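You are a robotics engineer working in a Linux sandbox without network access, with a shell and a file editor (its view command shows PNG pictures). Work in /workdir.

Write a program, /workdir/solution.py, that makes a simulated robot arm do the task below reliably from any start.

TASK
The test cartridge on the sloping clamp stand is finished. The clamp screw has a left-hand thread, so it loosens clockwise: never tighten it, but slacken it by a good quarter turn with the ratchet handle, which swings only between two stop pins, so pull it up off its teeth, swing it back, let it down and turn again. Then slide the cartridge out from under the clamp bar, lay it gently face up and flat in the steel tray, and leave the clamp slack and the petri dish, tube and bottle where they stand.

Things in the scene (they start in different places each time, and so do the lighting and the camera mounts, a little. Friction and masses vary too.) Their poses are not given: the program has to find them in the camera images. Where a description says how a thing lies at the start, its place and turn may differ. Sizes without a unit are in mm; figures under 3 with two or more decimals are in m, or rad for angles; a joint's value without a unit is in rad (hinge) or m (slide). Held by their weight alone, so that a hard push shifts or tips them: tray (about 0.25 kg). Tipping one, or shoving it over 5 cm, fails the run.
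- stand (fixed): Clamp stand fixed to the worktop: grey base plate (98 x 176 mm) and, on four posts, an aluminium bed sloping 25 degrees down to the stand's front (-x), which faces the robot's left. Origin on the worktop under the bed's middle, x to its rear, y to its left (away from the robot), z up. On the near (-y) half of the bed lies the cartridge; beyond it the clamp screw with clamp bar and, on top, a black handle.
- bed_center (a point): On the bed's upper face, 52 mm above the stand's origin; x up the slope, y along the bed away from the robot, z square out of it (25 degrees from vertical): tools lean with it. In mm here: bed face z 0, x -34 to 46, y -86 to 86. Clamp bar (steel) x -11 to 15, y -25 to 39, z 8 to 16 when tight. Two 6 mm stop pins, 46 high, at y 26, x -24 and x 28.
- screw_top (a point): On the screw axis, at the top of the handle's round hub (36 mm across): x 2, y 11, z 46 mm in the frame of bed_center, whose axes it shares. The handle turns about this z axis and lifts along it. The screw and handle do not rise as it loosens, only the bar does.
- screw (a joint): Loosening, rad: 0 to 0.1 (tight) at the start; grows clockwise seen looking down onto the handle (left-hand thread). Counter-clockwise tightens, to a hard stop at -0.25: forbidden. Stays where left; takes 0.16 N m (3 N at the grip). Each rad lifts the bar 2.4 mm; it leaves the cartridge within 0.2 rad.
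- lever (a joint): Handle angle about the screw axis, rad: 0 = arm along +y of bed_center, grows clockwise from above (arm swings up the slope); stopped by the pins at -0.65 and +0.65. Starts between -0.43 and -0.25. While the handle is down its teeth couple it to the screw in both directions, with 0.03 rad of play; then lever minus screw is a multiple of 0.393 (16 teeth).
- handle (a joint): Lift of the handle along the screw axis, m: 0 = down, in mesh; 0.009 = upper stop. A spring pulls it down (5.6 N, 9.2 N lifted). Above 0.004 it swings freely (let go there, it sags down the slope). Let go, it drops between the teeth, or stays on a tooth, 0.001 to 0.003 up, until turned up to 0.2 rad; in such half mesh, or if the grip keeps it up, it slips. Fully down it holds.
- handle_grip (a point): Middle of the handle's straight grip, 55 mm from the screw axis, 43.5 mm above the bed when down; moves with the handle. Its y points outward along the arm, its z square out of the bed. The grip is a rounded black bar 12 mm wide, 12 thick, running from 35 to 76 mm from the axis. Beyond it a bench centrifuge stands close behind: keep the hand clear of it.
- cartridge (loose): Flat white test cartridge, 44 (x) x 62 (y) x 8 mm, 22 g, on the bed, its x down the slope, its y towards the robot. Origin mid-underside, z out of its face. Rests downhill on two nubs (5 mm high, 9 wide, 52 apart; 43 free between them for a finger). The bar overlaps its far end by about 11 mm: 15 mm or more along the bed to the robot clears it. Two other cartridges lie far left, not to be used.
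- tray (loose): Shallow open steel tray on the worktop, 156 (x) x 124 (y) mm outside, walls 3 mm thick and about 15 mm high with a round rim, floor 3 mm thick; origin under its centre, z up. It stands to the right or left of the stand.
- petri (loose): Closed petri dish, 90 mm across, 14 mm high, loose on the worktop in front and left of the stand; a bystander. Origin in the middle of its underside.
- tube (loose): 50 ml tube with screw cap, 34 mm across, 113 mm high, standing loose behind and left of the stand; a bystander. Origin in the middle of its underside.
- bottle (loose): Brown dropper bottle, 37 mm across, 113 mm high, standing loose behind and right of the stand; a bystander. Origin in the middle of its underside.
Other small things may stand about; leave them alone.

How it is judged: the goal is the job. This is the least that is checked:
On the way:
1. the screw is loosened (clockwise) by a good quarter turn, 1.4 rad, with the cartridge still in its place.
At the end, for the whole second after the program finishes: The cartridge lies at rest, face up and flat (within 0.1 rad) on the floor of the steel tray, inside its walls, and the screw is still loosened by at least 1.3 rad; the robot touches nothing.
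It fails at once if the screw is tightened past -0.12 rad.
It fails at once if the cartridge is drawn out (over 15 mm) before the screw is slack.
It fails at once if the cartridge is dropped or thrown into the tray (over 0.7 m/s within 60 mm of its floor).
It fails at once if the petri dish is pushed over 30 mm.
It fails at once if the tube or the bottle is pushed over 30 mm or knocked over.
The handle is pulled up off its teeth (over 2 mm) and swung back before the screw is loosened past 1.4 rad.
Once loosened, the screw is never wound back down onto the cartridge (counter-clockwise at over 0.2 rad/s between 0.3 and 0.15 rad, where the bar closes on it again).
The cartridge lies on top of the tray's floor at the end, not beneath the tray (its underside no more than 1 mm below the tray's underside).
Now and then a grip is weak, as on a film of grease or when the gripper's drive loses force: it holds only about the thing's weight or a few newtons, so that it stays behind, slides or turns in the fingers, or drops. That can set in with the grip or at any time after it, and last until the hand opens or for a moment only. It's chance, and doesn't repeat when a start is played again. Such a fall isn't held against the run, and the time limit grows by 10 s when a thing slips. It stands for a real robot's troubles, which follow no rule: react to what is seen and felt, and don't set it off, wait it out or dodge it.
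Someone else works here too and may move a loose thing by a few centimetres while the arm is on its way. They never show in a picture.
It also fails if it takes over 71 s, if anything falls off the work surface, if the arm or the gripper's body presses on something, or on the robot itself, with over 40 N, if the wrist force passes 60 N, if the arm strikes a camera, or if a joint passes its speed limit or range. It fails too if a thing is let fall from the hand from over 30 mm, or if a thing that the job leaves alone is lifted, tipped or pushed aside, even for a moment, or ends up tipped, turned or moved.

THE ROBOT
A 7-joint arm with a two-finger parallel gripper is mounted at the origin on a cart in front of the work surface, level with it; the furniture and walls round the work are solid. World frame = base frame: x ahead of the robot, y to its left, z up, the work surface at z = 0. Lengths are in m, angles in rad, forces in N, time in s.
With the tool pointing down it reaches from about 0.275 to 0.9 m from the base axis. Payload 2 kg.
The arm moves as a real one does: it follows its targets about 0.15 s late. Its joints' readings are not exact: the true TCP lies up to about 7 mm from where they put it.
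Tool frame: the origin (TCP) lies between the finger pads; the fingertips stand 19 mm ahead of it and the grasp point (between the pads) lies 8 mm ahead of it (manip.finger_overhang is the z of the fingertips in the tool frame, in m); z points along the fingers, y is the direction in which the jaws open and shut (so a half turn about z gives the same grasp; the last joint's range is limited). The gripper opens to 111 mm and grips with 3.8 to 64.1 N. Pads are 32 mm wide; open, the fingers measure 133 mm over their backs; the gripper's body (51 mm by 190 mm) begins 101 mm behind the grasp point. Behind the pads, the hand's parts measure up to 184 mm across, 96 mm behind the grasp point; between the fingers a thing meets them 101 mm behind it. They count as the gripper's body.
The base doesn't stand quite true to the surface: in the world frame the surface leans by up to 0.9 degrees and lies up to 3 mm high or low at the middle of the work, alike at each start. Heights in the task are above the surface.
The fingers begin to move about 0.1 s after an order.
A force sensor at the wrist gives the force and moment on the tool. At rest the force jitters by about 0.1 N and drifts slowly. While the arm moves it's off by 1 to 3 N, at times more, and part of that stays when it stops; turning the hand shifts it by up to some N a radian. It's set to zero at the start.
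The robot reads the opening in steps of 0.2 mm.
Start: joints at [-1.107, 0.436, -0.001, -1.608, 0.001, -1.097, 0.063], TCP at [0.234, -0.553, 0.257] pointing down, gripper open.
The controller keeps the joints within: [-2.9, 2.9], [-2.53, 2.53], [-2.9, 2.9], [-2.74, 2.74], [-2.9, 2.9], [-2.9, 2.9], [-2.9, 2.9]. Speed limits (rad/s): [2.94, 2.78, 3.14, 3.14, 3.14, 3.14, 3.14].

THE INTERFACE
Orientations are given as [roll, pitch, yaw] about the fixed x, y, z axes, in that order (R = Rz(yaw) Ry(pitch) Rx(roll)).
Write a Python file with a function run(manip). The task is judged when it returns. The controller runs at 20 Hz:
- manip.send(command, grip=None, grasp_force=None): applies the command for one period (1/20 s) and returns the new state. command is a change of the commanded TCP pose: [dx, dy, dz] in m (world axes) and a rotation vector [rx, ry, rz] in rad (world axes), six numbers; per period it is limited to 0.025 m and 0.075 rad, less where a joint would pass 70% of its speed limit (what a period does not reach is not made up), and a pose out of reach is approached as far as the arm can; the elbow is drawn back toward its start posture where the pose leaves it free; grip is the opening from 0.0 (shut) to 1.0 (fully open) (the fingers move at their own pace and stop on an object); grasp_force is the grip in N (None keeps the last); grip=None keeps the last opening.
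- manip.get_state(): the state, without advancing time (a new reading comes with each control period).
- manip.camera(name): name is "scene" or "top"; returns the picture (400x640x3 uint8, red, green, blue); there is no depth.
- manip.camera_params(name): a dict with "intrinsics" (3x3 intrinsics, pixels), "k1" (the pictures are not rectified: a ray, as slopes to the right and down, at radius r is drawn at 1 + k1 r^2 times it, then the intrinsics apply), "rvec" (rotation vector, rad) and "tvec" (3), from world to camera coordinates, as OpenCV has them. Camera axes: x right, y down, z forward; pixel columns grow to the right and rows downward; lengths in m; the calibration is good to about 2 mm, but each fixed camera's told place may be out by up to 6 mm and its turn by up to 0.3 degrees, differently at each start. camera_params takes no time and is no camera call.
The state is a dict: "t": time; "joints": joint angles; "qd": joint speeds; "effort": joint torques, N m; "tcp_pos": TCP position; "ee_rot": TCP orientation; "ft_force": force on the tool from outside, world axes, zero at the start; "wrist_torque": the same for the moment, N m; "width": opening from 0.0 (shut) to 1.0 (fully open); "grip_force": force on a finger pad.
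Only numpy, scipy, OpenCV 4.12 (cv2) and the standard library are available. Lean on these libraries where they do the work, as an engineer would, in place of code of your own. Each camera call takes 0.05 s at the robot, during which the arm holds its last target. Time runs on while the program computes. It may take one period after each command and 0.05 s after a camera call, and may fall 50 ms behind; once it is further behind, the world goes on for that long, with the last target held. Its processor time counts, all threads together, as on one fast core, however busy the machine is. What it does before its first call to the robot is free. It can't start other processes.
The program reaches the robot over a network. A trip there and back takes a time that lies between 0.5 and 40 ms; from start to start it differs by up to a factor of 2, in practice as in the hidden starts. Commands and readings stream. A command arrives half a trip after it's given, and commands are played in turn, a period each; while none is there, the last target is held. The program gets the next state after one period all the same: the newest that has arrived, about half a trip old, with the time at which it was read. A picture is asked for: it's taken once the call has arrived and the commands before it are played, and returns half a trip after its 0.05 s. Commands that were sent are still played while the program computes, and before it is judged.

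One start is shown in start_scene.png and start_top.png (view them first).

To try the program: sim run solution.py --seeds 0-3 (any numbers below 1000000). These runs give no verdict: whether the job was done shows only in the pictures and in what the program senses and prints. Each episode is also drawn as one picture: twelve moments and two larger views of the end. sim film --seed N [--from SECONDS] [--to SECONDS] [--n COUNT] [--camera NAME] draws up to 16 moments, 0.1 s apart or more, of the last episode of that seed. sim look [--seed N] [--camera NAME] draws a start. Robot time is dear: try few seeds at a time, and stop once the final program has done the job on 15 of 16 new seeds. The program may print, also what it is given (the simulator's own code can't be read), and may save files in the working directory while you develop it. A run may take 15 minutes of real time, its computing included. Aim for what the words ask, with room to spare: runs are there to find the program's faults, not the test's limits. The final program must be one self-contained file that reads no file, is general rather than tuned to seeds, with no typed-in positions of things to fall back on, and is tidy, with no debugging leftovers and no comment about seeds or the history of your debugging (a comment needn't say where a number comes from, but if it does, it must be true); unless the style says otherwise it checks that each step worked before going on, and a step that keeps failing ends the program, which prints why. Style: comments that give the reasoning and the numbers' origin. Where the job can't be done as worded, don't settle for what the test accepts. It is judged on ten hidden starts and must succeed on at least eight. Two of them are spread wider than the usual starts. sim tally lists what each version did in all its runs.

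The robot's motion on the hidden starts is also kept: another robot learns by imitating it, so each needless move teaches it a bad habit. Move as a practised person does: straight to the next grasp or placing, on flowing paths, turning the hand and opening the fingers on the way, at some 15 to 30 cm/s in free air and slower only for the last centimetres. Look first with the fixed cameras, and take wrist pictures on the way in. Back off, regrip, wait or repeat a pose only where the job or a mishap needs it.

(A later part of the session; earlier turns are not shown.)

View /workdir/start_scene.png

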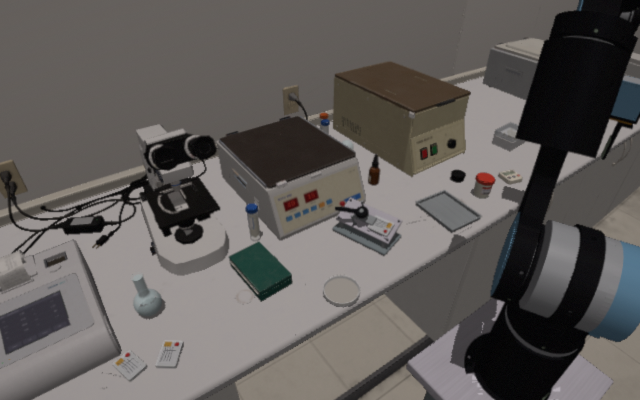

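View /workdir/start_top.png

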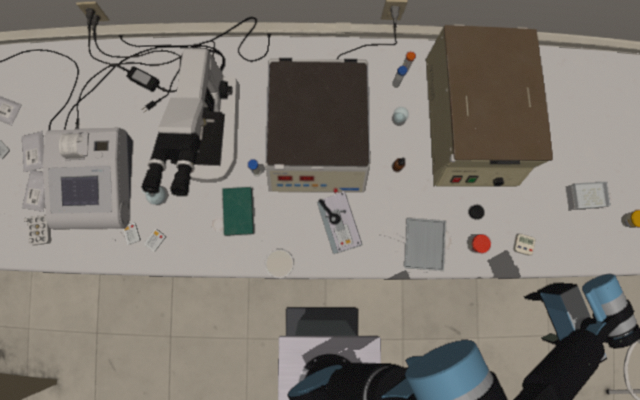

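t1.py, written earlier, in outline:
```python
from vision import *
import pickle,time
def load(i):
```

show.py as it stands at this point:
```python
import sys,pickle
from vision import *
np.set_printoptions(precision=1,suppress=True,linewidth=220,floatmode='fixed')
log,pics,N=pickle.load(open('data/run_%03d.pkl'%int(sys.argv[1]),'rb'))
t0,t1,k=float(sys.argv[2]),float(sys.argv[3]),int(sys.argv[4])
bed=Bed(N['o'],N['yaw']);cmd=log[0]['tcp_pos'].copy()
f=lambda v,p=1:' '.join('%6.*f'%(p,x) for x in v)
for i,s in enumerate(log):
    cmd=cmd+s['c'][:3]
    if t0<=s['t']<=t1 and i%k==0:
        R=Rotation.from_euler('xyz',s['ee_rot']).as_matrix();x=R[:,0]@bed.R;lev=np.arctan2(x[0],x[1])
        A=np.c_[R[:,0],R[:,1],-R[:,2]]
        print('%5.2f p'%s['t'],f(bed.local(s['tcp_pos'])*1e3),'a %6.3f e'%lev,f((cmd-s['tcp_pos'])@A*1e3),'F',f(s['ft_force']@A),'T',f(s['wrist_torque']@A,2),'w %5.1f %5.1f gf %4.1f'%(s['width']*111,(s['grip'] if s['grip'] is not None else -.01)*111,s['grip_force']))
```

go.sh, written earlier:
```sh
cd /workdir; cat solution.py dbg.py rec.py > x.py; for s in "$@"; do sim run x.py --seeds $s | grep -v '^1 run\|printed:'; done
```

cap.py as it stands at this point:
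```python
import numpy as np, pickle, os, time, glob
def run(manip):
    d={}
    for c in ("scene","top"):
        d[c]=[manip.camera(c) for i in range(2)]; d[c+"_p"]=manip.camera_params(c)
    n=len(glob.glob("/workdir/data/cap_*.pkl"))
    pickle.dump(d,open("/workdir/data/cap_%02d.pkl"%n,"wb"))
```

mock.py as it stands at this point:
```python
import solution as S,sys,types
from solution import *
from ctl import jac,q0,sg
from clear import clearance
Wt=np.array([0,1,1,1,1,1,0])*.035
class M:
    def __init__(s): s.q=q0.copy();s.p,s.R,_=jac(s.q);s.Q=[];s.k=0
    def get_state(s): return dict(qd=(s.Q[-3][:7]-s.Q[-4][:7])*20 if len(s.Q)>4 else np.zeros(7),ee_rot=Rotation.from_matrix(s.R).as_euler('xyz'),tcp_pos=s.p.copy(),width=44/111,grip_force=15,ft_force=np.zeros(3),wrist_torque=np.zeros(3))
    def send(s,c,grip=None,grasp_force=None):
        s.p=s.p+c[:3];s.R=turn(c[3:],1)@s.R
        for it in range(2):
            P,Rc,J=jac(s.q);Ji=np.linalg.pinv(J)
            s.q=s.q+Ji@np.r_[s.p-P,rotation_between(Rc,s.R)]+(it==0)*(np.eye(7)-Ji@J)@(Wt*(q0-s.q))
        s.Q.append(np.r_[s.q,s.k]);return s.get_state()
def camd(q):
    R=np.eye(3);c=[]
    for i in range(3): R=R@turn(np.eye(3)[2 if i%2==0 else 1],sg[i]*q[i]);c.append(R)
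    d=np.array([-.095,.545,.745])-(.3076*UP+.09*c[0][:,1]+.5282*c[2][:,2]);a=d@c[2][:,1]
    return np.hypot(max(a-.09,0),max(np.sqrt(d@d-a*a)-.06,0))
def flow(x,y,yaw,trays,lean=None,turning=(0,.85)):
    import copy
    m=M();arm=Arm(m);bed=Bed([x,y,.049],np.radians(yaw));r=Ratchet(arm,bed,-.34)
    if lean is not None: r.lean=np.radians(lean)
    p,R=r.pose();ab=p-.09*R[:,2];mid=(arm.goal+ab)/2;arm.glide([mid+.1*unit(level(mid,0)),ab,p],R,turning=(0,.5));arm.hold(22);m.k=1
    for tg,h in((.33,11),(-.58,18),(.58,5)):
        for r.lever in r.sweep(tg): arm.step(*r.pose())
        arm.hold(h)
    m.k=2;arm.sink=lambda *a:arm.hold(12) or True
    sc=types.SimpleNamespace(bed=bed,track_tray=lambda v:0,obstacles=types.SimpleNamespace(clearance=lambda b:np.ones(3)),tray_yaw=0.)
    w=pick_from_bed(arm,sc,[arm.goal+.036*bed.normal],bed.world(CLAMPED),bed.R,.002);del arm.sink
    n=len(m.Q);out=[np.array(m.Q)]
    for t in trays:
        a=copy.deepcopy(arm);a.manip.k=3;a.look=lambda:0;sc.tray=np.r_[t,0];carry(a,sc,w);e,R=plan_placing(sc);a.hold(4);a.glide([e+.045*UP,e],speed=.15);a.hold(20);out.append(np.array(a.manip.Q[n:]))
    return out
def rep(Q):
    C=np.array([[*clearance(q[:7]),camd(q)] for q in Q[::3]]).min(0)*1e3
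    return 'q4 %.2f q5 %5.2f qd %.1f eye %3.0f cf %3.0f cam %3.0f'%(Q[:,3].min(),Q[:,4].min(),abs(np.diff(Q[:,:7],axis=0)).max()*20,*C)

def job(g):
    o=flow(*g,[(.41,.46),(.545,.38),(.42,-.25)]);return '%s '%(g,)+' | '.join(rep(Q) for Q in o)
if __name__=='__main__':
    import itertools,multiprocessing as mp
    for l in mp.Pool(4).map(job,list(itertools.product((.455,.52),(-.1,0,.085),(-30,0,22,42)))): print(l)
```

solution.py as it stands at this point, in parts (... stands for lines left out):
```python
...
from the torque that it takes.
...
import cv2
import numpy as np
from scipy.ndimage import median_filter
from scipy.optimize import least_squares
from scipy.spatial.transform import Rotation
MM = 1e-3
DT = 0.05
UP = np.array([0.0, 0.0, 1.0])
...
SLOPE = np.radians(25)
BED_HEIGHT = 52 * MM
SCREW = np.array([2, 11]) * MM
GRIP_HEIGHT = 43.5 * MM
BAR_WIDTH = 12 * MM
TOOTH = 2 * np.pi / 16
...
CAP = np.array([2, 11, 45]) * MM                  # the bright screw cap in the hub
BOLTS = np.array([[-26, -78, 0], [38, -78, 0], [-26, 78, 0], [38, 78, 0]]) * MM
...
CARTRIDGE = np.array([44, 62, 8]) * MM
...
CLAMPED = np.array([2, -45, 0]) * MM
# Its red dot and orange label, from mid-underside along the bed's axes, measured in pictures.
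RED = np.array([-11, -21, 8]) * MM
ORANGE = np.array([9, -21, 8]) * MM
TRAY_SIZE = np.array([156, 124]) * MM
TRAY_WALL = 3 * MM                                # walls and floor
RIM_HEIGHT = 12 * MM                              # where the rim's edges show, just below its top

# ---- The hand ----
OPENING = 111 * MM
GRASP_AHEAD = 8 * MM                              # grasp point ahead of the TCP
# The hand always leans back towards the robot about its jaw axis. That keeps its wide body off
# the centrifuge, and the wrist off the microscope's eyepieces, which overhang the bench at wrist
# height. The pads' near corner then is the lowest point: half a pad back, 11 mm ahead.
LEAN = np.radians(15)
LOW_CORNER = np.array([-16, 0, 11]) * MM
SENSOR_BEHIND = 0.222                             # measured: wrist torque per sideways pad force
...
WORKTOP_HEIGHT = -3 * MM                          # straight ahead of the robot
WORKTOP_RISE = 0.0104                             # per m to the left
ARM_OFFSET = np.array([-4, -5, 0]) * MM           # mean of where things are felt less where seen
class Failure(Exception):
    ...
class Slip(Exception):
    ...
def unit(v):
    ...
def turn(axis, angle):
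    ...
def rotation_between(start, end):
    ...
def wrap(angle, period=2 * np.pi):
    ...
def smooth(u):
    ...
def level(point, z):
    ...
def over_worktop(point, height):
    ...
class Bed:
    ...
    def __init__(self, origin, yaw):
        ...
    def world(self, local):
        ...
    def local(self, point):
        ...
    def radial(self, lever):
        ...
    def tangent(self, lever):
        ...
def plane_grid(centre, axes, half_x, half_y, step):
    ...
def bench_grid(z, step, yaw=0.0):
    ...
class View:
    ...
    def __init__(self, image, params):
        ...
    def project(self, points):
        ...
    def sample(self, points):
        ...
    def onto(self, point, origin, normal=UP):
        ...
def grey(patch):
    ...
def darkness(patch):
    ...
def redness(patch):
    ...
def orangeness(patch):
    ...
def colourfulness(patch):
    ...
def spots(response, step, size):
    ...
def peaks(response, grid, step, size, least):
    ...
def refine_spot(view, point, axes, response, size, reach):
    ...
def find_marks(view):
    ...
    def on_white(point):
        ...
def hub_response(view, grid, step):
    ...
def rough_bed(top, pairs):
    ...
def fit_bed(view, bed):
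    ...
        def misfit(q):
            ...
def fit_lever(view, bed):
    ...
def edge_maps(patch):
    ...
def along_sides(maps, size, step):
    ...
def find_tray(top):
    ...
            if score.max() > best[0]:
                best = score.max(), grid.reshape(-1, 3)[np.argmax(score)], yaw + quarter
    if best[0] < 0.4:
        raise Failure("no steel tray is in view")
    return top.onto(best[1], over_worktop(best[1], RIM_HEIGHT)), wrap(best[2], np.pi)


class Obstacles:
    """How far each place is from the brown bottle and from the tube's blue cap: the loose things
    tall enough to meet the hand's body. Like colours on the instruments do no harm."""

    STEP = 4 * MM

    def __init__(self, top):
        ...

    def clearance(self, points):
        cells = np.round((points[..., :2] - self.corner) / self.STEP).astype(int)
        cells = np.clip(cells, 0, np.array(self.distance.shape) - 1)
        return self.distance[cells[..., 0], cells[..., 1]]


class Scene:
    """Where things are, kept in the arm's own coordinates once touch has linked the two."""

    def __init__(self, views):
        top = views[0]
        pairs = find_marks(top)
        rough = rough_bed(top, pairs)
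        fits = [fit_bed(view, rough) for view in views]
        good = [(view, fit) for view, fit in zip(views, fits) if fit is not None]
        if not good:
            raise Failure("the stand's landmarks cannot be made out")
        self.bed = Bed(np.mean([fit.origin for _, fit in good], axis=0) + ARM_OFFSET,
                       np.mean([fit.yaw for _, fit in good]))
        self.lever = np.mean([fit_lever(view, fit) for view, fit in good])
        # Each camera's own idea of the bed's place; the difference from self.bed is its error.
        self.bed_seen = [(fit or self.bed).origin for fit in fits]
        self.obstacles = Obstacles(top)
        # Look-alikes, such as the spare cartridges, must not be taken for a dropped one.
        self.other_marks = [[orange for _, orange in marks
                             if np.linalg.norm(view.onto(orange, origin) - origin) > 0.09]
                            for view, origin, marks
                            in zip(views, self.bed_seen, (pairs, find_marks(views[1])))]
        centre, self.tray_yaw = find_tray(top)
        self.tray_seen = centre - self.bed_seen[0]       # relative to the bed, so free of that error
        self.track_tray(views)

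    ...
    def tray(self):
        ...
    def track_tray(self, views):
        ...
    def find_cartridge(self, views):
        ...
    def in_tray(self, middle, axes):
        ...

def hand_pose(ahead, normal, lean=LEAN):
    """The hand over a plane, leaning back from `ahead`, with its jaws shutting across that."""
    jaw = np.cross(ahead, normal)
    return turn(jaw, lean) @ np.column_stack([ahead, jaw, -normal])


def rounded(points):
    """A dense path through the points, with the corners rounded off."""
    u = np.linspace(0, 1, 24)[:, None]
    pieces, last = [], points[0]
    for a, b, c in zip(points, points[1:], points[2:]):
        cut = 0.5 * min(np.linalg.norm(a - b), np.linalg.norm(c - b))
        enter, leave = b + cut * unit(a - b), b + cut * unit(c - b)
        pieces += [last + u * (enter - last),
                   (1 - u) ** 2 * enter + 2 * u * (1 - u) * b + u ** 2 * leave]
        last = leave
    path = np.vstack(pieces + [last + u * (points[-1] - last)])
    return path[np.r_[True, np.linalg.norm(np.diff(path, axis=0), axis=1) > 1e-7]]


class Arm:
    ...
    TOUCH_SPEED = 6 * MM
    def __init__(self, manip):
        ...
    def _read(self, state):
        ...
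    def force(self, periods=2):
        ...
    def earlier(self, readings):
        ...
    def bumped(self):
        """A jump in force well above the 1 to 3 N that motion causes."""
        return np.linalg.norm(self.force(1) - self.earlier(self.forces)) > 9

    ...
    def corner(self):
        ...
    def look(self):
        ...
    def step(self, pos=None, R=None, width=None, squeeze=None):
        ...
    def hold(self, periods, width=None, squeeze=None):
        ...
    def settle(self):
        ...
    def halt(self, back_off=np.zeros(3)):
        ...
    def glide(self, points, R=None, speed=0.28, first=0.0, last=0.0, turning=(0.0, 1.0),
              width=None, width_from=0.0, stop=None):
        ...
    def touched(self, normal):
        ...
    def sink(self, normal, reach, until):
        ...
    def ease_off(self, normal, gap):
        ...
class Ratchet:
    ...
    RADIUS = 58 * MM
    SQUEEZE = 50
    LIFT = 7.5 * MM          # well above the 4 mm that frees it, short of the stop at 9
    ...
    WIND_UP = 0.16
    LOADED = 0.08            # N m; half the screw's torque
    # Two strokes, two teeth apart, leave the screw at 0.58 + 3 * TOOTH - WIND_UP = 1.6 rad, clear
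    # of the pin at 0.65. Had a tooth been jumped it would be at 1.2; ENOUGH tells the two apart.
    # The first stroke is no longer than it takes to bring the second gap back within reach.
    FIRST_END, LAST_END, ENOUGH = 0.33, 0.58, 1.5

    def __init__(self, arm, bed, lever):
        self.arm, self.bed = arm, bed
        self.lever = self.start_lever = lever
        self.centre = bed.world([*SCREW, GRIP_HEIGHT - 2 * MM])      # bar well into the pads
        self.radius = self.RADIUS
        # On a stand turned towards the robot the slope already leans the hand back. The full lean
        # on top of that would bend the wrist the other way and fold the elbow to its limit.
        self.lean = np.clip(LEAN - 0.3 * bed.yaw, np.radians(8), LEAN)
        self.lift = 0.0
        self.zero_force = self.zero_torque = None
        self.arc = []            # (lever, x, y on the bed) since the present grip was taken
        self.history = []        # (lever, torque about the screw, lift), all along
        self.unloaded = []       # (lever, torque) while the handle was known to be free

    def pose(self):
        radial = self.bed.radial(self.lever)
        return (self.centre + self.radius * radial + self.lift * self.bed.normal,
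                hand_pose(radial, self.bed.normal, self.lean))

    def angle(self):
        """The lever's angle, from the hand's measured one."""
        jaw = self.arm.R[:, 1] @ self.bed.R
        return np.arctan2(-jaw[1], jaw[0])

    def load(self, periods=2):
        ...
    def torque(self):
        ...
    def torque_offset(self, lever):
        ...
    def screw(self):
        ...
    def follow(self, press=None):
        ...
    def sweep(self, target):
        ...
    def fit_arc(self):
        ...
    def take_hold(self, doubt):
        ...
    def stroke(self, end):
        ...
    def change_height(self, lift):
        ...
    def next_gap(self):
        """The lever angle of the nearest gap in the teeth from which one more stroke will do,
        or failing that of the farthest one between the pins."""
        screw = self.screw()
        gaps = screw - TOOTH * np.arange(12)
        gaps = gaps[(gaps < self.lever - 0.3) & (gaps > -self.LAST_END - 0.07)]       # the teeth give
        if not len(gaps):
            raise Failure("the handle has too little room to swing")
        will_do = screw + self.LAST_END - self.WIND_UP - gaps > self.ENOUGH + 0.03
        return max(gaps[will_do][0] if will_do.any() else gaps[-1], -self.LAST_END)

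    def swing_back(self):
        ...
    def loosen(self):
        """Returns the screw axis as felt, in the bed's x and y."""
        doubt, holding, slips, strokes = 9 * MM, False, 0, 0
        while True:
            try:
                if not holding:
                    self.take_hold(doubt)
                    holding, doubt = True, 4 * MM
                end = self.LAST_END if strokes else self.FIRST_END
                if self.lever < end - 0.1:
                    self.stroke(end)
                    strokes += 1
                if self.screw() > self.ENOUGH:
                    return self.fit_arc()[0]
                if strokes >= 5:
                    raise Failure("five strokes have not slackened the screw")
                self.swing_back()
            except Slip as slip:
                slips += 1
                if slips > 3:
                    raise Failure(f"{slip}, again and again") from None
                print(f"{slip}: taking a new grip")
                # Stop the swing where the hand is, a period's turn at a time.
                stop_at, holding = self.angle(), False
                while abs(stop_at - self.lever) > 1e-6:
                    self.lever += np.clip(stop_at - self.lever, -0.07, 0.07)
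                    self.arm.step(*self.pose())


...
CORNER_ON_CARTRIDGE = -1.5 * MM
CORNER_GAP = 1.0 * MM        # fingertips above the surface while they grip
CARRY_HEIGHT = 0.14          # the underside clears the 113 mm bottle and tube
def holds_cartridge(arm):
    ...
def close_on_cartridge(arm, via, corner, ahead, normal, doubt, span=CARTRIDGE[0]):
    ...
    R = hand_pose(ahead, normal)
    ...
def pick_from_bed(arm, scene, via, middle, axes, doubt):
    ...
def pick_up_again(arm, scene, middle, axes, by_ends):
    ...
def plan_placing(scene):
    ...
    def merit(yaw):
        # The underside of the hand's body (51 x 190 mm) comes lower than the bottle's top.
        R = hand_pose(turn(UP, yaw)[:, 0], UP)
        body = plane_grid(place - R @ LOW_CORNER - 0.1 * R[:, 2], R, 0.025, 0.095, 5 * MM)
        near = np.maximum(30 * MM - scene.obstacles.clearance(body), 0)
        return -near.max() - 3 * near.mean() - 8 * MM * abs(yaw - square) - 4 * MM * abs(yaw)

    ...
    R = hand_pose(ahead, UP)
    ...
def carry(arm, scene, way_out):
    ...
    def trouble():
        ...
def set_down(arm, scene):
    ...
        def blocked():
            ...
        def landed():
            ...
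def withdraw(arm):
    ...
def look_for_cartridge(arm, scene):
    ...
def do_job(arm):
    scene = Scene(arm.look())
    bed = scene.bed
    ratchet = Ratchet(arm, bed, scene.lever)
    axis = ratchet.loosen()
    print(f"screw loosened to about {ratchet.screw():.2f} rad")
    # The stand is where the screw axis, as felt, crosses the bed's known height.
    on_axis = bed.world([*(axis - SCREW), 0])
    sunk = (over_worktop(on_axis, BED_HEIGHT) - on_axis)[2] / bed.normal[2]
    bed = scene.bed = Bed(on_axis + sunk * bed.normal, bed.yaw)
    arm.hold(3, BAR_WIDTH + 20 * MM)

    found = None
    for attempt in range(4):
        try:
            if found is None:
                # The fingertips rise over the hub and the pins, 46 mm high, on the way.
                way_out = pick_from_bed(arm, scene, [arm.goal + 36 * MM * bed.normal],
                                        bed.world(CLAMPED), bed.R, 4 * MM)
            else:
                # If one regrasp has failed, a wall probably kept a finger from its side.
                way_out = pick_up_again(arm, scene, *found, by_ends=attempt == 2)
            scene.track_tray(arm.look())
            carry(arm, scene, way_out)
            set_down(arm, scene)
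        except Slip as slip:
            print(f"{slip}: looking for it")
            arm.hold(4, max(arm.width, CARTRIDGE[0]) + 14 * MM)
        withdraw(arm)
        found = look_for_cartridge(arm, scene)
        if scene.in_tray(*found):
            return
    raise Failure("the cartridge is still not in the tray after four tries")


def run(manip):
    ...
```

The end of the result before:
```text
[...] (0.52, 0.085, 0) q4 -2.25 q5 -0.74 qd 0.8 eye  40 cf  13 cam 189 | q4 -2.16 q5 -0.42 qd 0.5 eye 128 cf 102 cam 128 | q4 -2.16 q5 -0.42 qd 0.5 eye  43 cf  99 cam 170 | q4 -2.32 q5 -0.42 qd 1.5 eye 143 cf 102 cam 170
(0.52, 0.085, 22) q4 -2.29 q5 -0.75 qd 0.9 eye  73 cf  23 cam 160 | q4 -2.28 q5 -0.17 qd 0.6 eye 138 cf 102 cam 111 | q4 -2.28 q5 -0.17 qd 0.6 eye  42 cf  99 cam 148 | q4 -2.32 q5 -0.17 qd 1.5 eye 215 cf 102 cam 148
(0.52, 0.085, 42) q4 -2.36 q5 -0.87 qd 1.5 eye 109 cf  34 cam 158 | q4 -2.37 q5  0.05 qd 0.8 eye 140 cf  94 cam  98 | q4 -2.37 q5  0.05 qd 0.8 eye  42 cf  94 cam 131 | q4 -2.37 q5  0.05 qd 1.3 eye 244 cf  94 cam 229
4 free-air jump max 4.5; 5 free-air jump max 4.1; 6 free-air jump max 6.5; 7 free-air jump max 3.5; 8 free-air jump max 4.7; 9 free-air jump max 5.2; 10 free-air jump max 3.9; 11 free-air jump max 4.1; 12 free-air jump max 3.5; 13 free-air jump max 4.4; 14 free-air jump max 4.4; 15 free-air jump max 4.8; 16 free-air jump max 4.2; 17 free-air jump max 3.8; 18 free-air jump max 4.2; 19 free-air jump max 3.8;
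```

```bash
cd /workdir; python3 - <<'E'
s=open('solution.py').read()
def rep(a,b):
    global s
    assert s.count(a)==1,a
    s=s.replace(a,b)
def between(a,b,new):
    global s
    assert s.count(a)==1 and s.count(b)==1,(a,b)
    s=s[:s.index(a)]+new+s[s.index(b):]
rep('''        """A jump in force well above the 1 to 3 N that motion causes."""
        return np.linalg.norm(self.force(1) - self.earlier(self.forces)) > 9''','''        """A jump in force about twice the largest measured in free motion."""
        return np.linalg.norm(self.force(1) - self.earlier(self.forces)) > 12''')
rep("np.radians(8), LEAN)","np.radians(6), LEAN)")
between('class Obstacles:','class Scene:','''def bottle_and_tube(patch):
    """The loose things tall enough to meet the hand's body: the brown bottle and the tube with
    its blue cap. Like colours on the instruments do no harm."""
    r, g, b = cv2.split(cv2.blur(patch, (3, 3)))
    # The shaded side of a bright red thing looks brown too.
    by_red = cv2.dilate(((r > 2 * g) & (r > 0.7)).astype(np.uint8), np.ones((13, 13))) > 0
    return (r > 1.15 * g) & (g > b) & (r < 0.6) & ~by_red | (b > 1.5 * r) & (b > 0.5)


def dark_lid(patch):
    """The centrifuge's lid: dark, and far broader than the handle or a shadow on its panel."""
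    return cv2.morphologyEx((grey(patch) < 0.42).astype(np.uint8), cv2.MORPH_OPEN, np.ones((21, 21))) > 0


class Obstacles:
    """Level distances to the things that pick() marks in the top picture, taken to be at height z."""

    STEP = 4 * MM

    def __init__(self, top, z, pick):
        grid = bench_grid(z, self.STEP)
        free = ~pick(top.sample(grid))
        self.corner = (grid[0, 0] + ARM_OFFSET)[:2]
        self.distance = cv2.distanceTransform(free.astype(np.uint8), cv2.DIST_L2, 3) * self.STEP

    def clearance(self, points):
        cells = np.round((points[..., :2] - self.corner) / self.STEP).astype(int)
        cells = np.clip(cells, 0, np.array(self.distance.shape) - 1)
        return self.distance[cells[..., 0], cells[..., 1]]


''')
rep("        self.obstacles = Obstacles(top)\n","        self.obstacles = Obstacles(top, 0.09, bottle_and_tube)\n        self.centrifuge = Obstacles(top, LID_HEIGHT, dark_lid)\n")
rep('''
# ---- The hand ----''','''LID_HEIGHT = 0.155                                # of the centrifuge, triangulated

# ---- The hand ----''')
rep('''def rounded(points):''','''def body_underside(pos, R):
    """Points on the face of the hand's body (51 x 190 mm) that is 96 mm behind the grasp point."""
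    return plane_grid(pos - 96 * MM * R[:, 2], R, 25 * MM, 95 * MM, 5 * MM)


def rounded(points):''')
rep('''        # The underside of the hand's body (51 x 190 mm) comes lower than the bottle's top.
''','''        # The hand's body comes lower than the top of the bottle or the tube.
''')
rep("body = plane_grid(place - R @ LOW_CORNER - 0.1 * R[:, 2], R, 0.025, 0.095, 5 * MM)","body = body_underside(place - R @ LOW_CORNER, R)")
rep('''    def __init__(self, arm, bed, lever):
        self.arm, self.bed = arm, bed
        self.lever = self.start_lever = lever
''','''    def __init__(self, arm, bed, lever, centrifuge):
        self.arm, self.bed, self.centrifuge = arm, bed, centrifuge
        self.lever = self.start_lever = lever
''')
rep('''    def pose(self):
        radial = self.bed.radial(self.lever)
''','''    def pose(self, lever=None):
        radial = self.bed.radial(self.lever if lever is None else lever)
''')
rep('''    def angle(self):''','''    def farthest(self):
        """Where a full stroke ends. On a stand turned to the right the low end of the hand's body
        swings towards the centrifuge, and then shorter strokes are needed."""
        for end in np.arange(self.LAST_END, 0.2, -0.02):
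            body = body_underside(*self.pose(end))
            # The dark lid begins some 5 mm behind the edge, and the panel slopes out below that.
            below_lid = LID_HEIGHT - body[..., 2]
            room = self.centrifuge.clearance(body) - 5 * MM - 0.4 * np.maximum(below_lid, 0)
            if np.all(np.maximum(room, -below_lid) > 10 * MM):
                break
        return end

    def angle(self):''')
rep("screw + self.LAST_END - self.WIND_UP - gaps","screw + self.farthest() - self.WIND_UP - gaps")
rep("end = self.LAST_END if strokes else self.FIRST_END","end = self.farthest() if strokes else min(self.farthest(), self.FIRST_END)")
rep("Ratchet(arm, bed, scene.lever)","Ratchet(arm, bed, scene.lever, scene.centrifuge)")
open('solution.py','w').write(s)
E
cat > t5.py <<'E'
from solution import *
import pickle
for i in range(16):
    d=pickle.load(open('data/cap_%02d.pkl'%i,'rb'))
    s=Scene([View(d[c][0],d[c+'_p']) for c in('top','scene')]);x=np.arange(.55,.75,.002);c=s.centrifuge.clearance(np.c_[x,0*x])
    print(i,'lid x %.3f'%x[np.argmax(c==0)],'end %.2f'%Ratchet(None,s.bed,-.3,s.centrifuge).farthest(),['%.2f'%Ratchet(None,Bed([x,0,.049],np.radians(y)),-.3,s.centrifuge).farthest() for x,y in((.52,0),(.52,-10),(.52,-20),(.52,-30),(.5,-30),(.48,-30))])
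E
python3 t5.py; sed -i 's/Ratchet(arm,bed,-.34)/Ratchet(arm,bed,-.34,None)/; s/(.455,.52),(-.1,0,.085),(-30,0,22,42)/(.455,.475),(-.1,-.04,0,.05),(33,42)/' mock.py; OMP_NUM_THREADS=1 python3 mock.py | cut -c1-130
```

```text
0 lid x 0.660 end 0.58 ['0.58', '0.58', '0.22', '0.22', '0.58', '0.58']
1 lid x 0.652 end 0.58 ['0.58', '0.32', '0.22', '0.22', '0.22', '0.58']
2 lid x 0.660 end 0.58 ['0.58', '0.58', '0.22', '0.22', '0.58', '0.58']
3 lid x 0.656 end 0.58 ['0.58', '0.58', '0.22', '0.22', '0.30', '0.58']
4 lid x 0.648 end 0.58 ['0.58', '0.32', '0.22', '0.22', '0.22', '0.58']
5 lid x 0.656 end 0.58 ['0.58', '0.40', '0.22', '0.22', '0.22', '0.58']
6 lid x 0.660 end 0.58 ['0.58', '0.58', '0.22', '0.22', '0.58', '0.58']
7 lid x 0.656 end 0.58 ['0.58', '0.58', '0.22', '0.22', '0.30', '0.58']
8 lid x 0.656 end 0.58 ['0.58', '0.40', '0.22', '0.22', '0.22', '0.58']
9 lid x 0.664 end 0.58 ['0.58', '0.58', '0.22', '0.22', '0.58', '0.58']
10 lid x 0.656 end 0.58 ['0.58', '0.40', '0.22', '0.22', '0.22', '0.58']
11 lid x 0.648 end 0.58 ['0.58', '0.26', '0.22', '0.22', '0.22', '0.58']
12 lid x 0.656 end 0.58 ['0.58', '0.40', '0.22', '0.22', '0.22', '0.58']
13 lid x 0.660 end 0.58 ['0.58', '0.58', '0.22', '0.22', '0.58', '0.58']
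14 lid x 0.656 end 0.58 ['0.58', '0.40', '0.22', '0.22', '0.22', '0.58']
15 lid x 0.656 end 0.58 ['0.58', '0.40', '0.22', '0.22', '0.22', '0.58']
(0.455, -0.1, 33) q4 -2.53 q5 -1.07 qd 1.3 eye 205 cf  90 cam 250 | q4 -2.56 q5  0.07 qd 1.4 eye 150 cf 158 cam  95 | q4 -2.56 q5 
(0.455, -0.1, 42) q4 -2.56 q5 -1.07 qd 1.6 eye 218 cf  95 cam 260 | q4 -2.60 q5 -0.00 qd 2.0 eye 150 cf 155 cam  95 | q4 -2.60 q5 
(0.455, -0.04, 33) q4 -2.52 q5 -1.12 qd 1.4 eye 175 cf  90 cam 199 | q4 -2.55 q5  0.06 qd 1.1 eye 150 cf 158 cam  96 | q4 -2.55 q5
(0.455, -0.04, 42) q4 -2.55 q5 -1.51 qd 4.9 eye 185 cf  95 cam 204 | q4 -2.59 q5  0.08 qd 1.5 eye 150 cf 155 cam  94 | q4 -2.59 q5
(0.455, 0, 33) q4 -2.50 q5 -1.07 qd 1.3 eye 164 cf  90 cam 172 | q4 -2.53 q5  0.06 qd 0.9 eye 150 cf 158 cam  97 | q4 -2.53 q5  0.
(0.455, 0, 42) q4 -2.54 q5 -1.33 qd 1.7 eye 175 cf  95 cam 172 | q4 -2.57 q5  0.08 qd 1.3 eye 150 cf 155 cam  94 | q4 -2.57 q5  0.
(0.455, 0.05, 33) q4 -2.47 q5 -1.00 qd 1.3 eye 155 cf  90 cam 147 | q4 -2.49 q5  0.04 qd 0.8 eye 150 cf 158 cam  99 | q4 -2.49 q5 
(0.455, 0.05, 42) q4 -2.51 q5 -1.19 qd 1.7 eye 169 cf  95 cam 143 | q4 -2.54 q5  0.07 qd 1.0 eye 150 cf 155 cam  95 | q4 -2.54 q5 
(0.475, -0.1, 33) q4 -2.48 q5 -0.94 qd 1.3 eye 197 cf  71 cam 262 | q4 -2.51 q5  0.06 qd 1.3 eye 150 cf 140 cam  96 | q4 -2.51 q5 
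(0.475, -0.1, 42) q4 -2.51 q5 -0.89 qd 1.5 eye 209 cf  76 cam 273 | q4 -2.55 q5  0.01 qd 1.8 eye 150 cf 136 cam  96 | q4 -2.55 q5 
(0.475, -0.04, 33) q4 -2.47 q5 -1.00 qd 1.3 eye 162 cf  71 cam 212 | q4 -2.50 q5  0.06 qd 1.0 eye 150 cf 140 cam  97 | q4 -2.50 q5
(0.475, -0.04, 42) q4 -2.51 q5 -1.09 qd 1.6 eye 172 cf  76 cam 215 | q4 -2.54 q5  0.08 qd 1.4 eye 150 cf 136 cam  95 | q4 -2.54 q5
(0.475, 0, 33) q4 -2.46 q5 -0.99 qd 1.3 eye 148 cf  71 cam 184 | q4 -2.48 q5  0.05 qd 0.8 eye 150 cf 140 cam  98 | q4 -2.48 q5  0.
(0.475, 0, 42) q4 -2.49 q5 -1.13 qd 1.6 eye 157 cf  76 cam 183 | q4 -2.53 q5  0.07 qd 1.1 eye 150 cf 136 cam  95 | q4 -2.53 q5  0.
(0.475, 0.05, 33) q4 -2.43 q5 -0.94 qd 1.2 eye 137 cf  71 cam 159 | q4 -2.45 q5  0.04 qd 0.7 eye 150 cf 140 cam 100 | q4 -2.45 q5 
(0.475, 0.05, 42) q4 -2.46 q5 -1.08 qd 1.6 eye 149 cf  76 cam 154 | q4 -2.49 q5  0.07 qd 0.9 eye 150 cf 136 cam  96 | q4 -2.49 q5
```

```bash
cd /workdir; cat > t6.py <<'E'
from solution import *
n=unit(np.array([-.135,0,.053]))
for x,yaw in((.52,0),(.52,-10),(.52,-20),(.52,-30),(.5,-25)):
  for lean in(15,22,28):
    r=Ratchet(None,Bed([x,0,.049],np.radians(yaw)),-.3,None);r.lean=np.radians(lean);o=[]
    for L in(0,.2,.3,.4,.5,.58):
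        b=body_underside(*r.pose(L)).reshape(-1,3);d=np.maximum((b-[.651,0,.155])@n,b[:,2]-.155);o.append('%3.0f(z%3.0f)'%(d.min()*1e3,b[d.argmin(),2]*1e3))
    print(x,yaw,lean,*o)
E
python3 t6.py; cat > t7.py <<'E'
from t1 import *
import pickle
# side view of the centrifuge: best plane height for its lid's front corners
T=[]
from solution import View as V2,plane_grid as pg
for z in(.14,.15,.16,.17):
    row=[]
    for k,c in enumerate(('top','scene')):
        A=0
        for i in range(16):
            d=pickle.load(open('data/cap_%02d.pkl'%i,'rb'));A=A+V2(d[c][0],d[c+'_p']).sample(pg(np.array([.68,.035,z]),-np.eye(3),.1,.19,.001))/16
        row.append(A.mean(-1))
    T.append(np.clip(np.dstack([row[0],row[0],row[1]])*250,0,255).astype(np.uint8))
cv2.imwrite('z.png',cv2.resize(np.vstack([np.hstack(T[:2]),np.hstack(T[2:])]),None,fx=2,fy=2))
E
python3 t7.py
```

View /workdir/z.png

```text
0.52 0 15  52(z137)  37(z143)  31(z146)  26(z150)  22(z154)  19(z157)
0.52 0 22  63(z136)  48(z141)  41(z144)  36(z147)  31(z151)  27(z154)
0.52 0 28  72(z135)  56(z139)  49(z141)  43(z144)  38(z147)  34(z149)
0.52 -10 15  30(z137)  17(z143)  13(z146)   9(z150)   6(z154)   5(z157)
0.52 -10 22  40(z136)  27(z141)  22(z144)  17(z147)  14(z151)  12(z154)
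0.52 -10 28  49(z135)  35(z139)  29(z141)  24(z144)  20(z147)  17(z149)
0.52 -20 15  10(z137)   0(z143)  -3(z146)  -5(z150)  -3(z152)  -2(z152)
0.52 -20 22  20(z136)   9(z141)   5(z144)   2(z147)   0(z151)  -1(z154)
0.52 -20 28  29(z135)  17(z139)  12(z141)   8(z144)   5(z147)   4(z149)
0.52 -30 15  -7(z137) -12(z143) -11(z144)  -9(z146)  -8(z147)  -7(z148)
0.52 -30 22   3(z136)  -5(z141)  -8(z144)  -8(z147)  -7(z148)  -7(z148)
0.52 -30 28  11(z135)   2(z139)  -2(z141)  -4(z144)  -6(z147)  -6(z149)
0.5 -25 15  20(z137)  12(z143)   9(z146)   8(z150)   7(z154)   8(z157)
0.5 -25 22  30(z136)  20(z141)  17(z144)  15(z147)  13(z151)  13(z154)
0.5 -25 28  38(z135)  27(z139)  23(z141)  20(z144)  18(z147)  17(z149)
```

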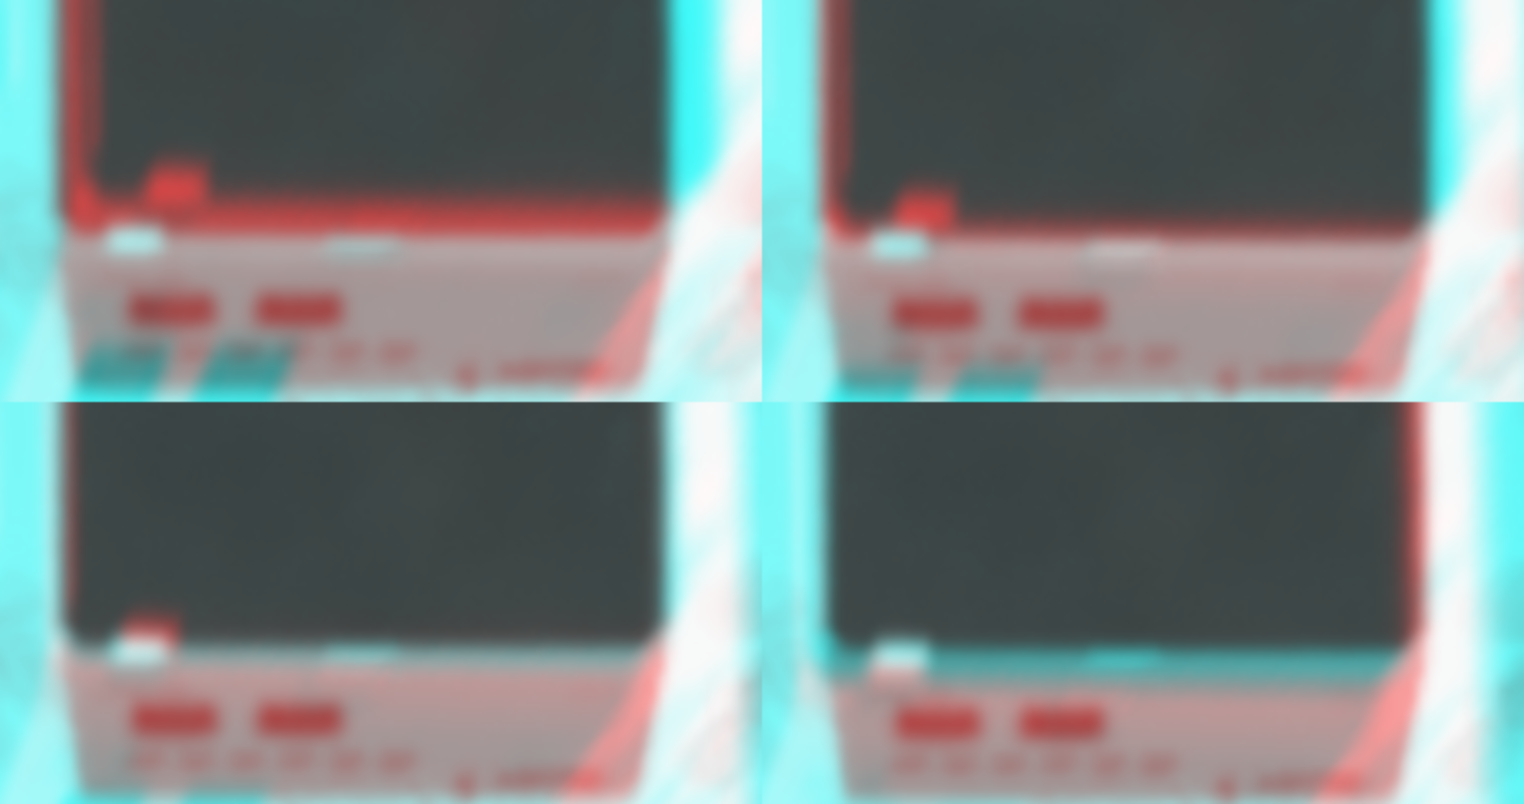

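```bash
cd /workdir; python3 - <<'E'
s=open('solution.py').read()
def rep(a,b):
    global s
    assert s.count(a)==1,a
    s=s.replace(a,b)
def between(a,b,new):
    global s
    assert s.count(a)==1 and s.count(b)==1,(a,b)
    s=s[:s.index(a)]+new+s[s.index(b):]
between('def bottle_and_tube','    def clearance(self','''class Obstacles:
    """How far each place is from the brown bottle and from the tube's blue cap: the loose things
    tall enough to meet the hand's body. Like colours on the instruments do no harm."""

    STEP = 4 * MM

    def __init__(self, top):
        grid = bench_grid(0.09, self.STEP)
        r, g, b = cv2.split(cv2.blur(top.sample(grid), (3, 3)))
        # The shaded side of a bright red thing looks brown too.
        by_red = cv2.dilate(((r > 2 * g) & (r > 0.7)).astype(np.uint8), np.ones((13, 13))) > 0
        brown = (r > 1.15 * g) & (g > b) & (r < 0.6) & ~by_red
        blue = (b > 1.5 * r) & (b > 0.5)
        self.corner = (grid[0, 0] + ARM_OFFSET)[:2]
        self.distance = self.STEP * cv2.distanceTransform((~(brown | blue)).astype(np.uint8),
                                                          cv2.DIST_L2, 3)

''')
rep("Obstacles(top, 0.09, bottle_and_tube)\n        self.centrifuge = Obstacles(top, LID_HEIGHT, dark_lid)\n","Obstacles(top)\n")
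rep("LID_HEIGHT = 0.155                                # of the centrifuge, triangulated\n","")
rep("lever, centrifuge):\n        self.arm, self.bed, self.centrifuge = arm, bed, centrifuge","lever):\n        self.arm, self.bed = arm, bed")
between('    def pose(self, lever','    def angle(self):','''    def pose(self):
        radial = self.bed.radial(self.lever)
        return (self.centre + self.radius * radial + self.lift * self.bed.normal,
                turn(radial, self.roll) @ hand_pose(radial, self.bed.normal, self.lean))

''')
rep("        self.lift = 0.0\n        self.zero_force",'''        # On a stand turned the other way the slope tips the low end of the hand's body towards the
        # centrifuge. Rolling the hand round the rounded bar, towards upright, takes it away.
        self.roll = np.clip(0.1 - 0.5 * bed.yaw, 0, np.radians(20))
        self.lift = 0.0
        self.zero_force''')
rep("screw + self.farthest() -","screw + self.LAST_END -")
rep("end = self.farthest() if strokes else min(self.farthest(), self.FIRST_END)","end = self.LAST_END if strokes else self.FIRST_END")
rep(", scene.centrifuge)",")")
open('solution.py','w').write(s)
E
sed -i 's/-.34,None)/-.34)/; s/(.455,.475),(-.1,-.04,0,.05),(33,42)/(.46,.52),(-.1,0,.085),(-35,-20,-10,0)/' mock.py; OMP_NUM_THREADS=1 python3 mock.py | cut -c1-75; sh go.sh 7; python3 plot.py 20 4.5 13.5; python3 show.py 20 5 7 3
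```

View /workdir/z.png

```text
(0.46, -0.1, -35) q4 -2.12 q5 -0.27 qd 0.9 eye 169 cf  60 cam 284 | q4 -2.1
(0.46, -0.1, -20) q4 -2.22 q5 -0.30 qd 0.8 eye 203 cf  63 cam 248 | q4 -2.2
(0.46, -0.1, -10) q4 -2.28 q5 -0.45 qd 0.8 eye 201 cf  65 cam 234 | q4 -2.3
(0.46, -0.1, 0) q4 -2.35 q5 -0.62 qd 0.9 eye 194 cf  68 cam 231 | q4 -2.38 
(0.46, 0, -35) q4 -2.07 q5 -0.29 qd 1.0 eye 115 cf  60 cam 231 | q4 -2.09 q
(0.46, 0, -20) q4 -2.17 q5 -0.34 qd 0.9 eye 148 cf  63 cam 203 | q4 -2.20 q
(0.46, 0, -10) q4 -2.24 q5 -0.48 qd 0.8 eye 145 cf  65 cam 181 | q4 -2.27 q
(0.46, 0, 0) q4 -2.30 q5 -0.67 qd 0.9 eye 144 cf  68 cam 164 | q4 -2.33 q5 
(0.46, 0.085, -35) q4 -2.06 q5 -0.29 qd 1.0 eye  65 cf  60 cam 197 | q4 -2.
(0.46, 0.085, -20) q4 -2.10 q5 -0.36 qd 0.9 eye  99 cf  63 cam 180 | q4 -2.
(0.46, 0.085, -10) q4 -2.17 q5 -0.49 qd 0.9 eye  96 cf  65 cam 168 | q4 -2.
(0.46, 0.085, 0) q4 -2.26 q5 -0.65 qd 0.9 eye 112 cf  68 cam 141 | q4 -2.26
(0.52, -0.1, -35) q4 -1.99 q5 -0.33 qd 0.9 eye 141 cf   4 cam 327 | q4 -2.0
(0.52, -0.1, -20) q4 -2.09 q5 -0.28 qd 0.8 eye 171 cf   7 cam 293 | q4 -2.1
(0.52, -0.1, -10) q4 -2.16 q5 -0.40 qd 0.8 eye 181 cf   9 cam 277 | q4 -2.1
(0.52, -0.1, 0) q4 -2.22 q5 -0.53 qd 0.8 eye 173 cf  13 cam 270 | q4 -2.25 
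(0.52, 0, -35) q4 -1.94 q5 -0.33 qd 0.9 eye  69 cf   4 cam 276 | q4 -1.99 q
(0.52, 0, -20) q4 -2.04 q5 -0.34 qd 0.9 eye 111 cf   7 cam 246 | q4 -2.08 q
(0.52, 0, -10) q4 -2.12 q5 -0.43 qd 0.8 eye 109 cf   9 cam 225 | q4 -2.15 q
(0.52, 0, 0) q4 -2.18 q5 -0.57 qd 0.8 eye 106 cf  13 cam 207 | q4 -2.21 q5 
(0.52, 0.085, -35) q4 -1.96 q5 -0.32 qd 1.0 eye  19 cf   5 cam 241 | q4 -1.
(0.52, 0.085, -20) q4 -2.01 q5 -0.36 qd 0.9 eye  62 cf   7 cam 222 | q4 -2.
(0.52, 0.085, -10) q4 -2.09 q5 -0.44 qd 0.9 eye  58 cf   9 cam 207 | q4 -2.
(0.52, 0.085, 0) q4 -2.18 q5 -0.57 qd 0.8 eye  66 cf  13 cam 184 | q4 -2.15
seed 7: ran (23.32 s, 0.23 s of it while the program computed)
  peaks (forces smoothed over 0.04 s; joint_speed as a share of its limit): {'wrist_N': 11.85, 'joint_speed': 0.54}
     0.28 track_tray [ 496.5 -285.4    6. ] -6
     0.28 __init__ bed [481.3 -40.1  48.6] yaw -24.4 lever -0.34 top-scene [ 7.9 -1.3 -0. ]
     5.13 take_hold lever -0.29 centre [ 0.7 10.5 41.5]
     6.38 stroke lever 0.33 screw 0.55 endM 0.20 arc [-0.7  0.4] r 58.5
     6.93 next_gap -0.58 screw 0.56
    11.83 stroke lever 0.58 screw 1.62 endM 0.17 arc [-0.6 -0.3] r 59.3
    screw loosened to about 1.62 rad
    14.53 sink True corner [438.  -23.3  50.1]
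    14.93 close_on_cartridge height 0.0 at [437.8 -22.9  50.9]
    15.06 track_tray [ 496.5 -285.4    6. ] -6
    18.23 track_tray [ 487.8 -281.5    6. ] -6
    20.13 sink True corner [ 478.7 -285.5   -4. ]
    20.18 ease_off vs planned [ 0.4 -0.7 -2. ]
    21.96 track_tray [ 487.8 -281.5    6. ] -6
    21.96 in_tray True [ 1.8 -3.7  0.5]
    done: the clamp is slack and the cartridge lies in the tray
    log 20
seed 7 drawn, picture: /workdir/pics/film_39_7.png
 5.13 p  -13.1   66.0   50.1 a -0.211 e   -1.4    0.2   -0.9 F    2.7    1.0    2.6 T  -0.40   0.60   0.16 w  13.8   0.0 gf 49.6
 5.28 p  -12.4   66.2   50.0 a -0.201 e   -1.0    1.3   -0.5 F    2.4   -0.7    3.0 T  -0.02   0.58   0.08 w  13.8  -1.1 gf 49.5
 5.43 p  -10.0   66.9   49.7 a -0.164 e   -0.8    2.9    0.4 F   -0.6   -5.1    4.8 T   0.77  -0.18  -0.09 w  13.8  -1.1 gf 49.5
 5.58 p   -6.1   67.5   49.6 a -0.092 e   -0.9    4.5    1.1 F   -0.8   -5.1    4.6 T   0.67  -0.27  -0.00 w  13.8  -1.1 gf 49.5
 5.73 p   -0.4   67.9   49.7 a  0.009 e   -1.0    5.2    1.4 F   -0.0   -3.1    4.6 T   0.38  -0.11   0.12 w  13.8  -1.1 gf 49.6
 5.88 p    6.0   67.7   49.8 a  0.124 e   -1.0    5.4    1.4 F    1.7   -1.2    3.9 T   0.06   0.12   0.24 w  13.8  -1.1 gf 49.6
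 6.03 p   12.3   66.8   49.9 a  0.236 e   -0.8    4.7    1.0 F    2.8   -0.3    3.0 T  -0.16   0.33   0.30 w  13.8  -1.1 gf 49.7
 6.18 p   17.3   65.5   49.9 a  0.329 e   -0.4    3.3    0.4 F    2.3   -0.6    4.0 T  -0.14   0.25   0.30 w  13.6  -1.1 gf 49.9
 6.33 p   20.4   64.6   49.9 a  0.387 e   -0.2    0.9   -0.3 F    2.5   -0.2    6.2 T  -0.13   0.09   0.28 w  13.6  -1.1 gf 49.9
 6.48 p   21.5   64.3   49.9 a  0.406 e    0.3   -0.3    0.5 F    1.0   -0.5    6.5 T  -0.10  -0.28   0.26 w  13.6  -1.1 gf 49.9
 6.63 p   22.1   64.0   50.1 a  0.411 e    1.3   -2.0    3.7 F    2.1   -1.6    2.4 T   0.09  -0.08   0.19 w  13.8  -1.1 gf 49.8
 6.78 p   22.9   63.6   52.8 a  0.414 e    1.7   -3.0    3.0 F   -0.7   -1.4   -7.6 T   0.03  -0.23  -0.03 w  13.8  -1.1 gf 49.6
 6.93 p   23.1   63.6   55.7 a  0.414 e    1.0   -2.6    0.0 F   -6.0   -2.0   -7.5 T   0.14  -1.35  -0.07 w  13.8  -1.1 gf 49.6
```

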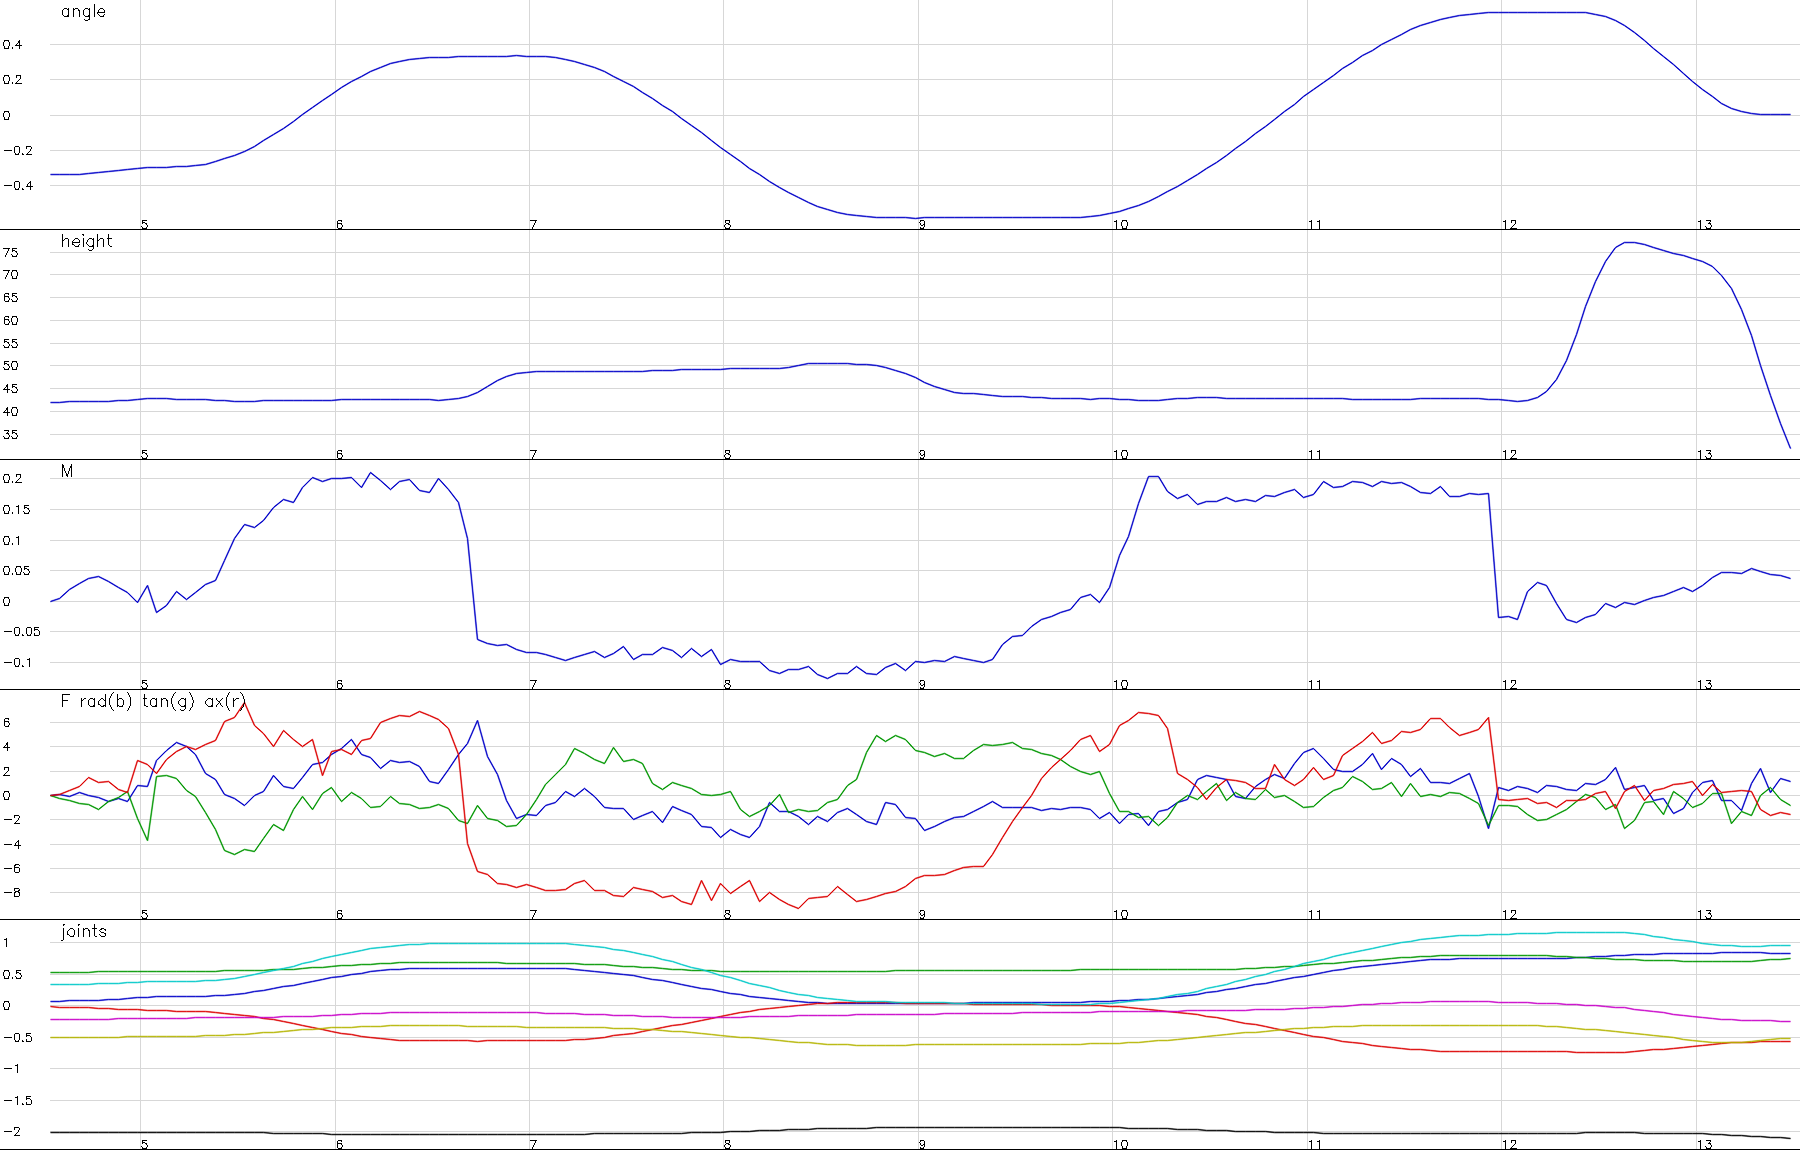

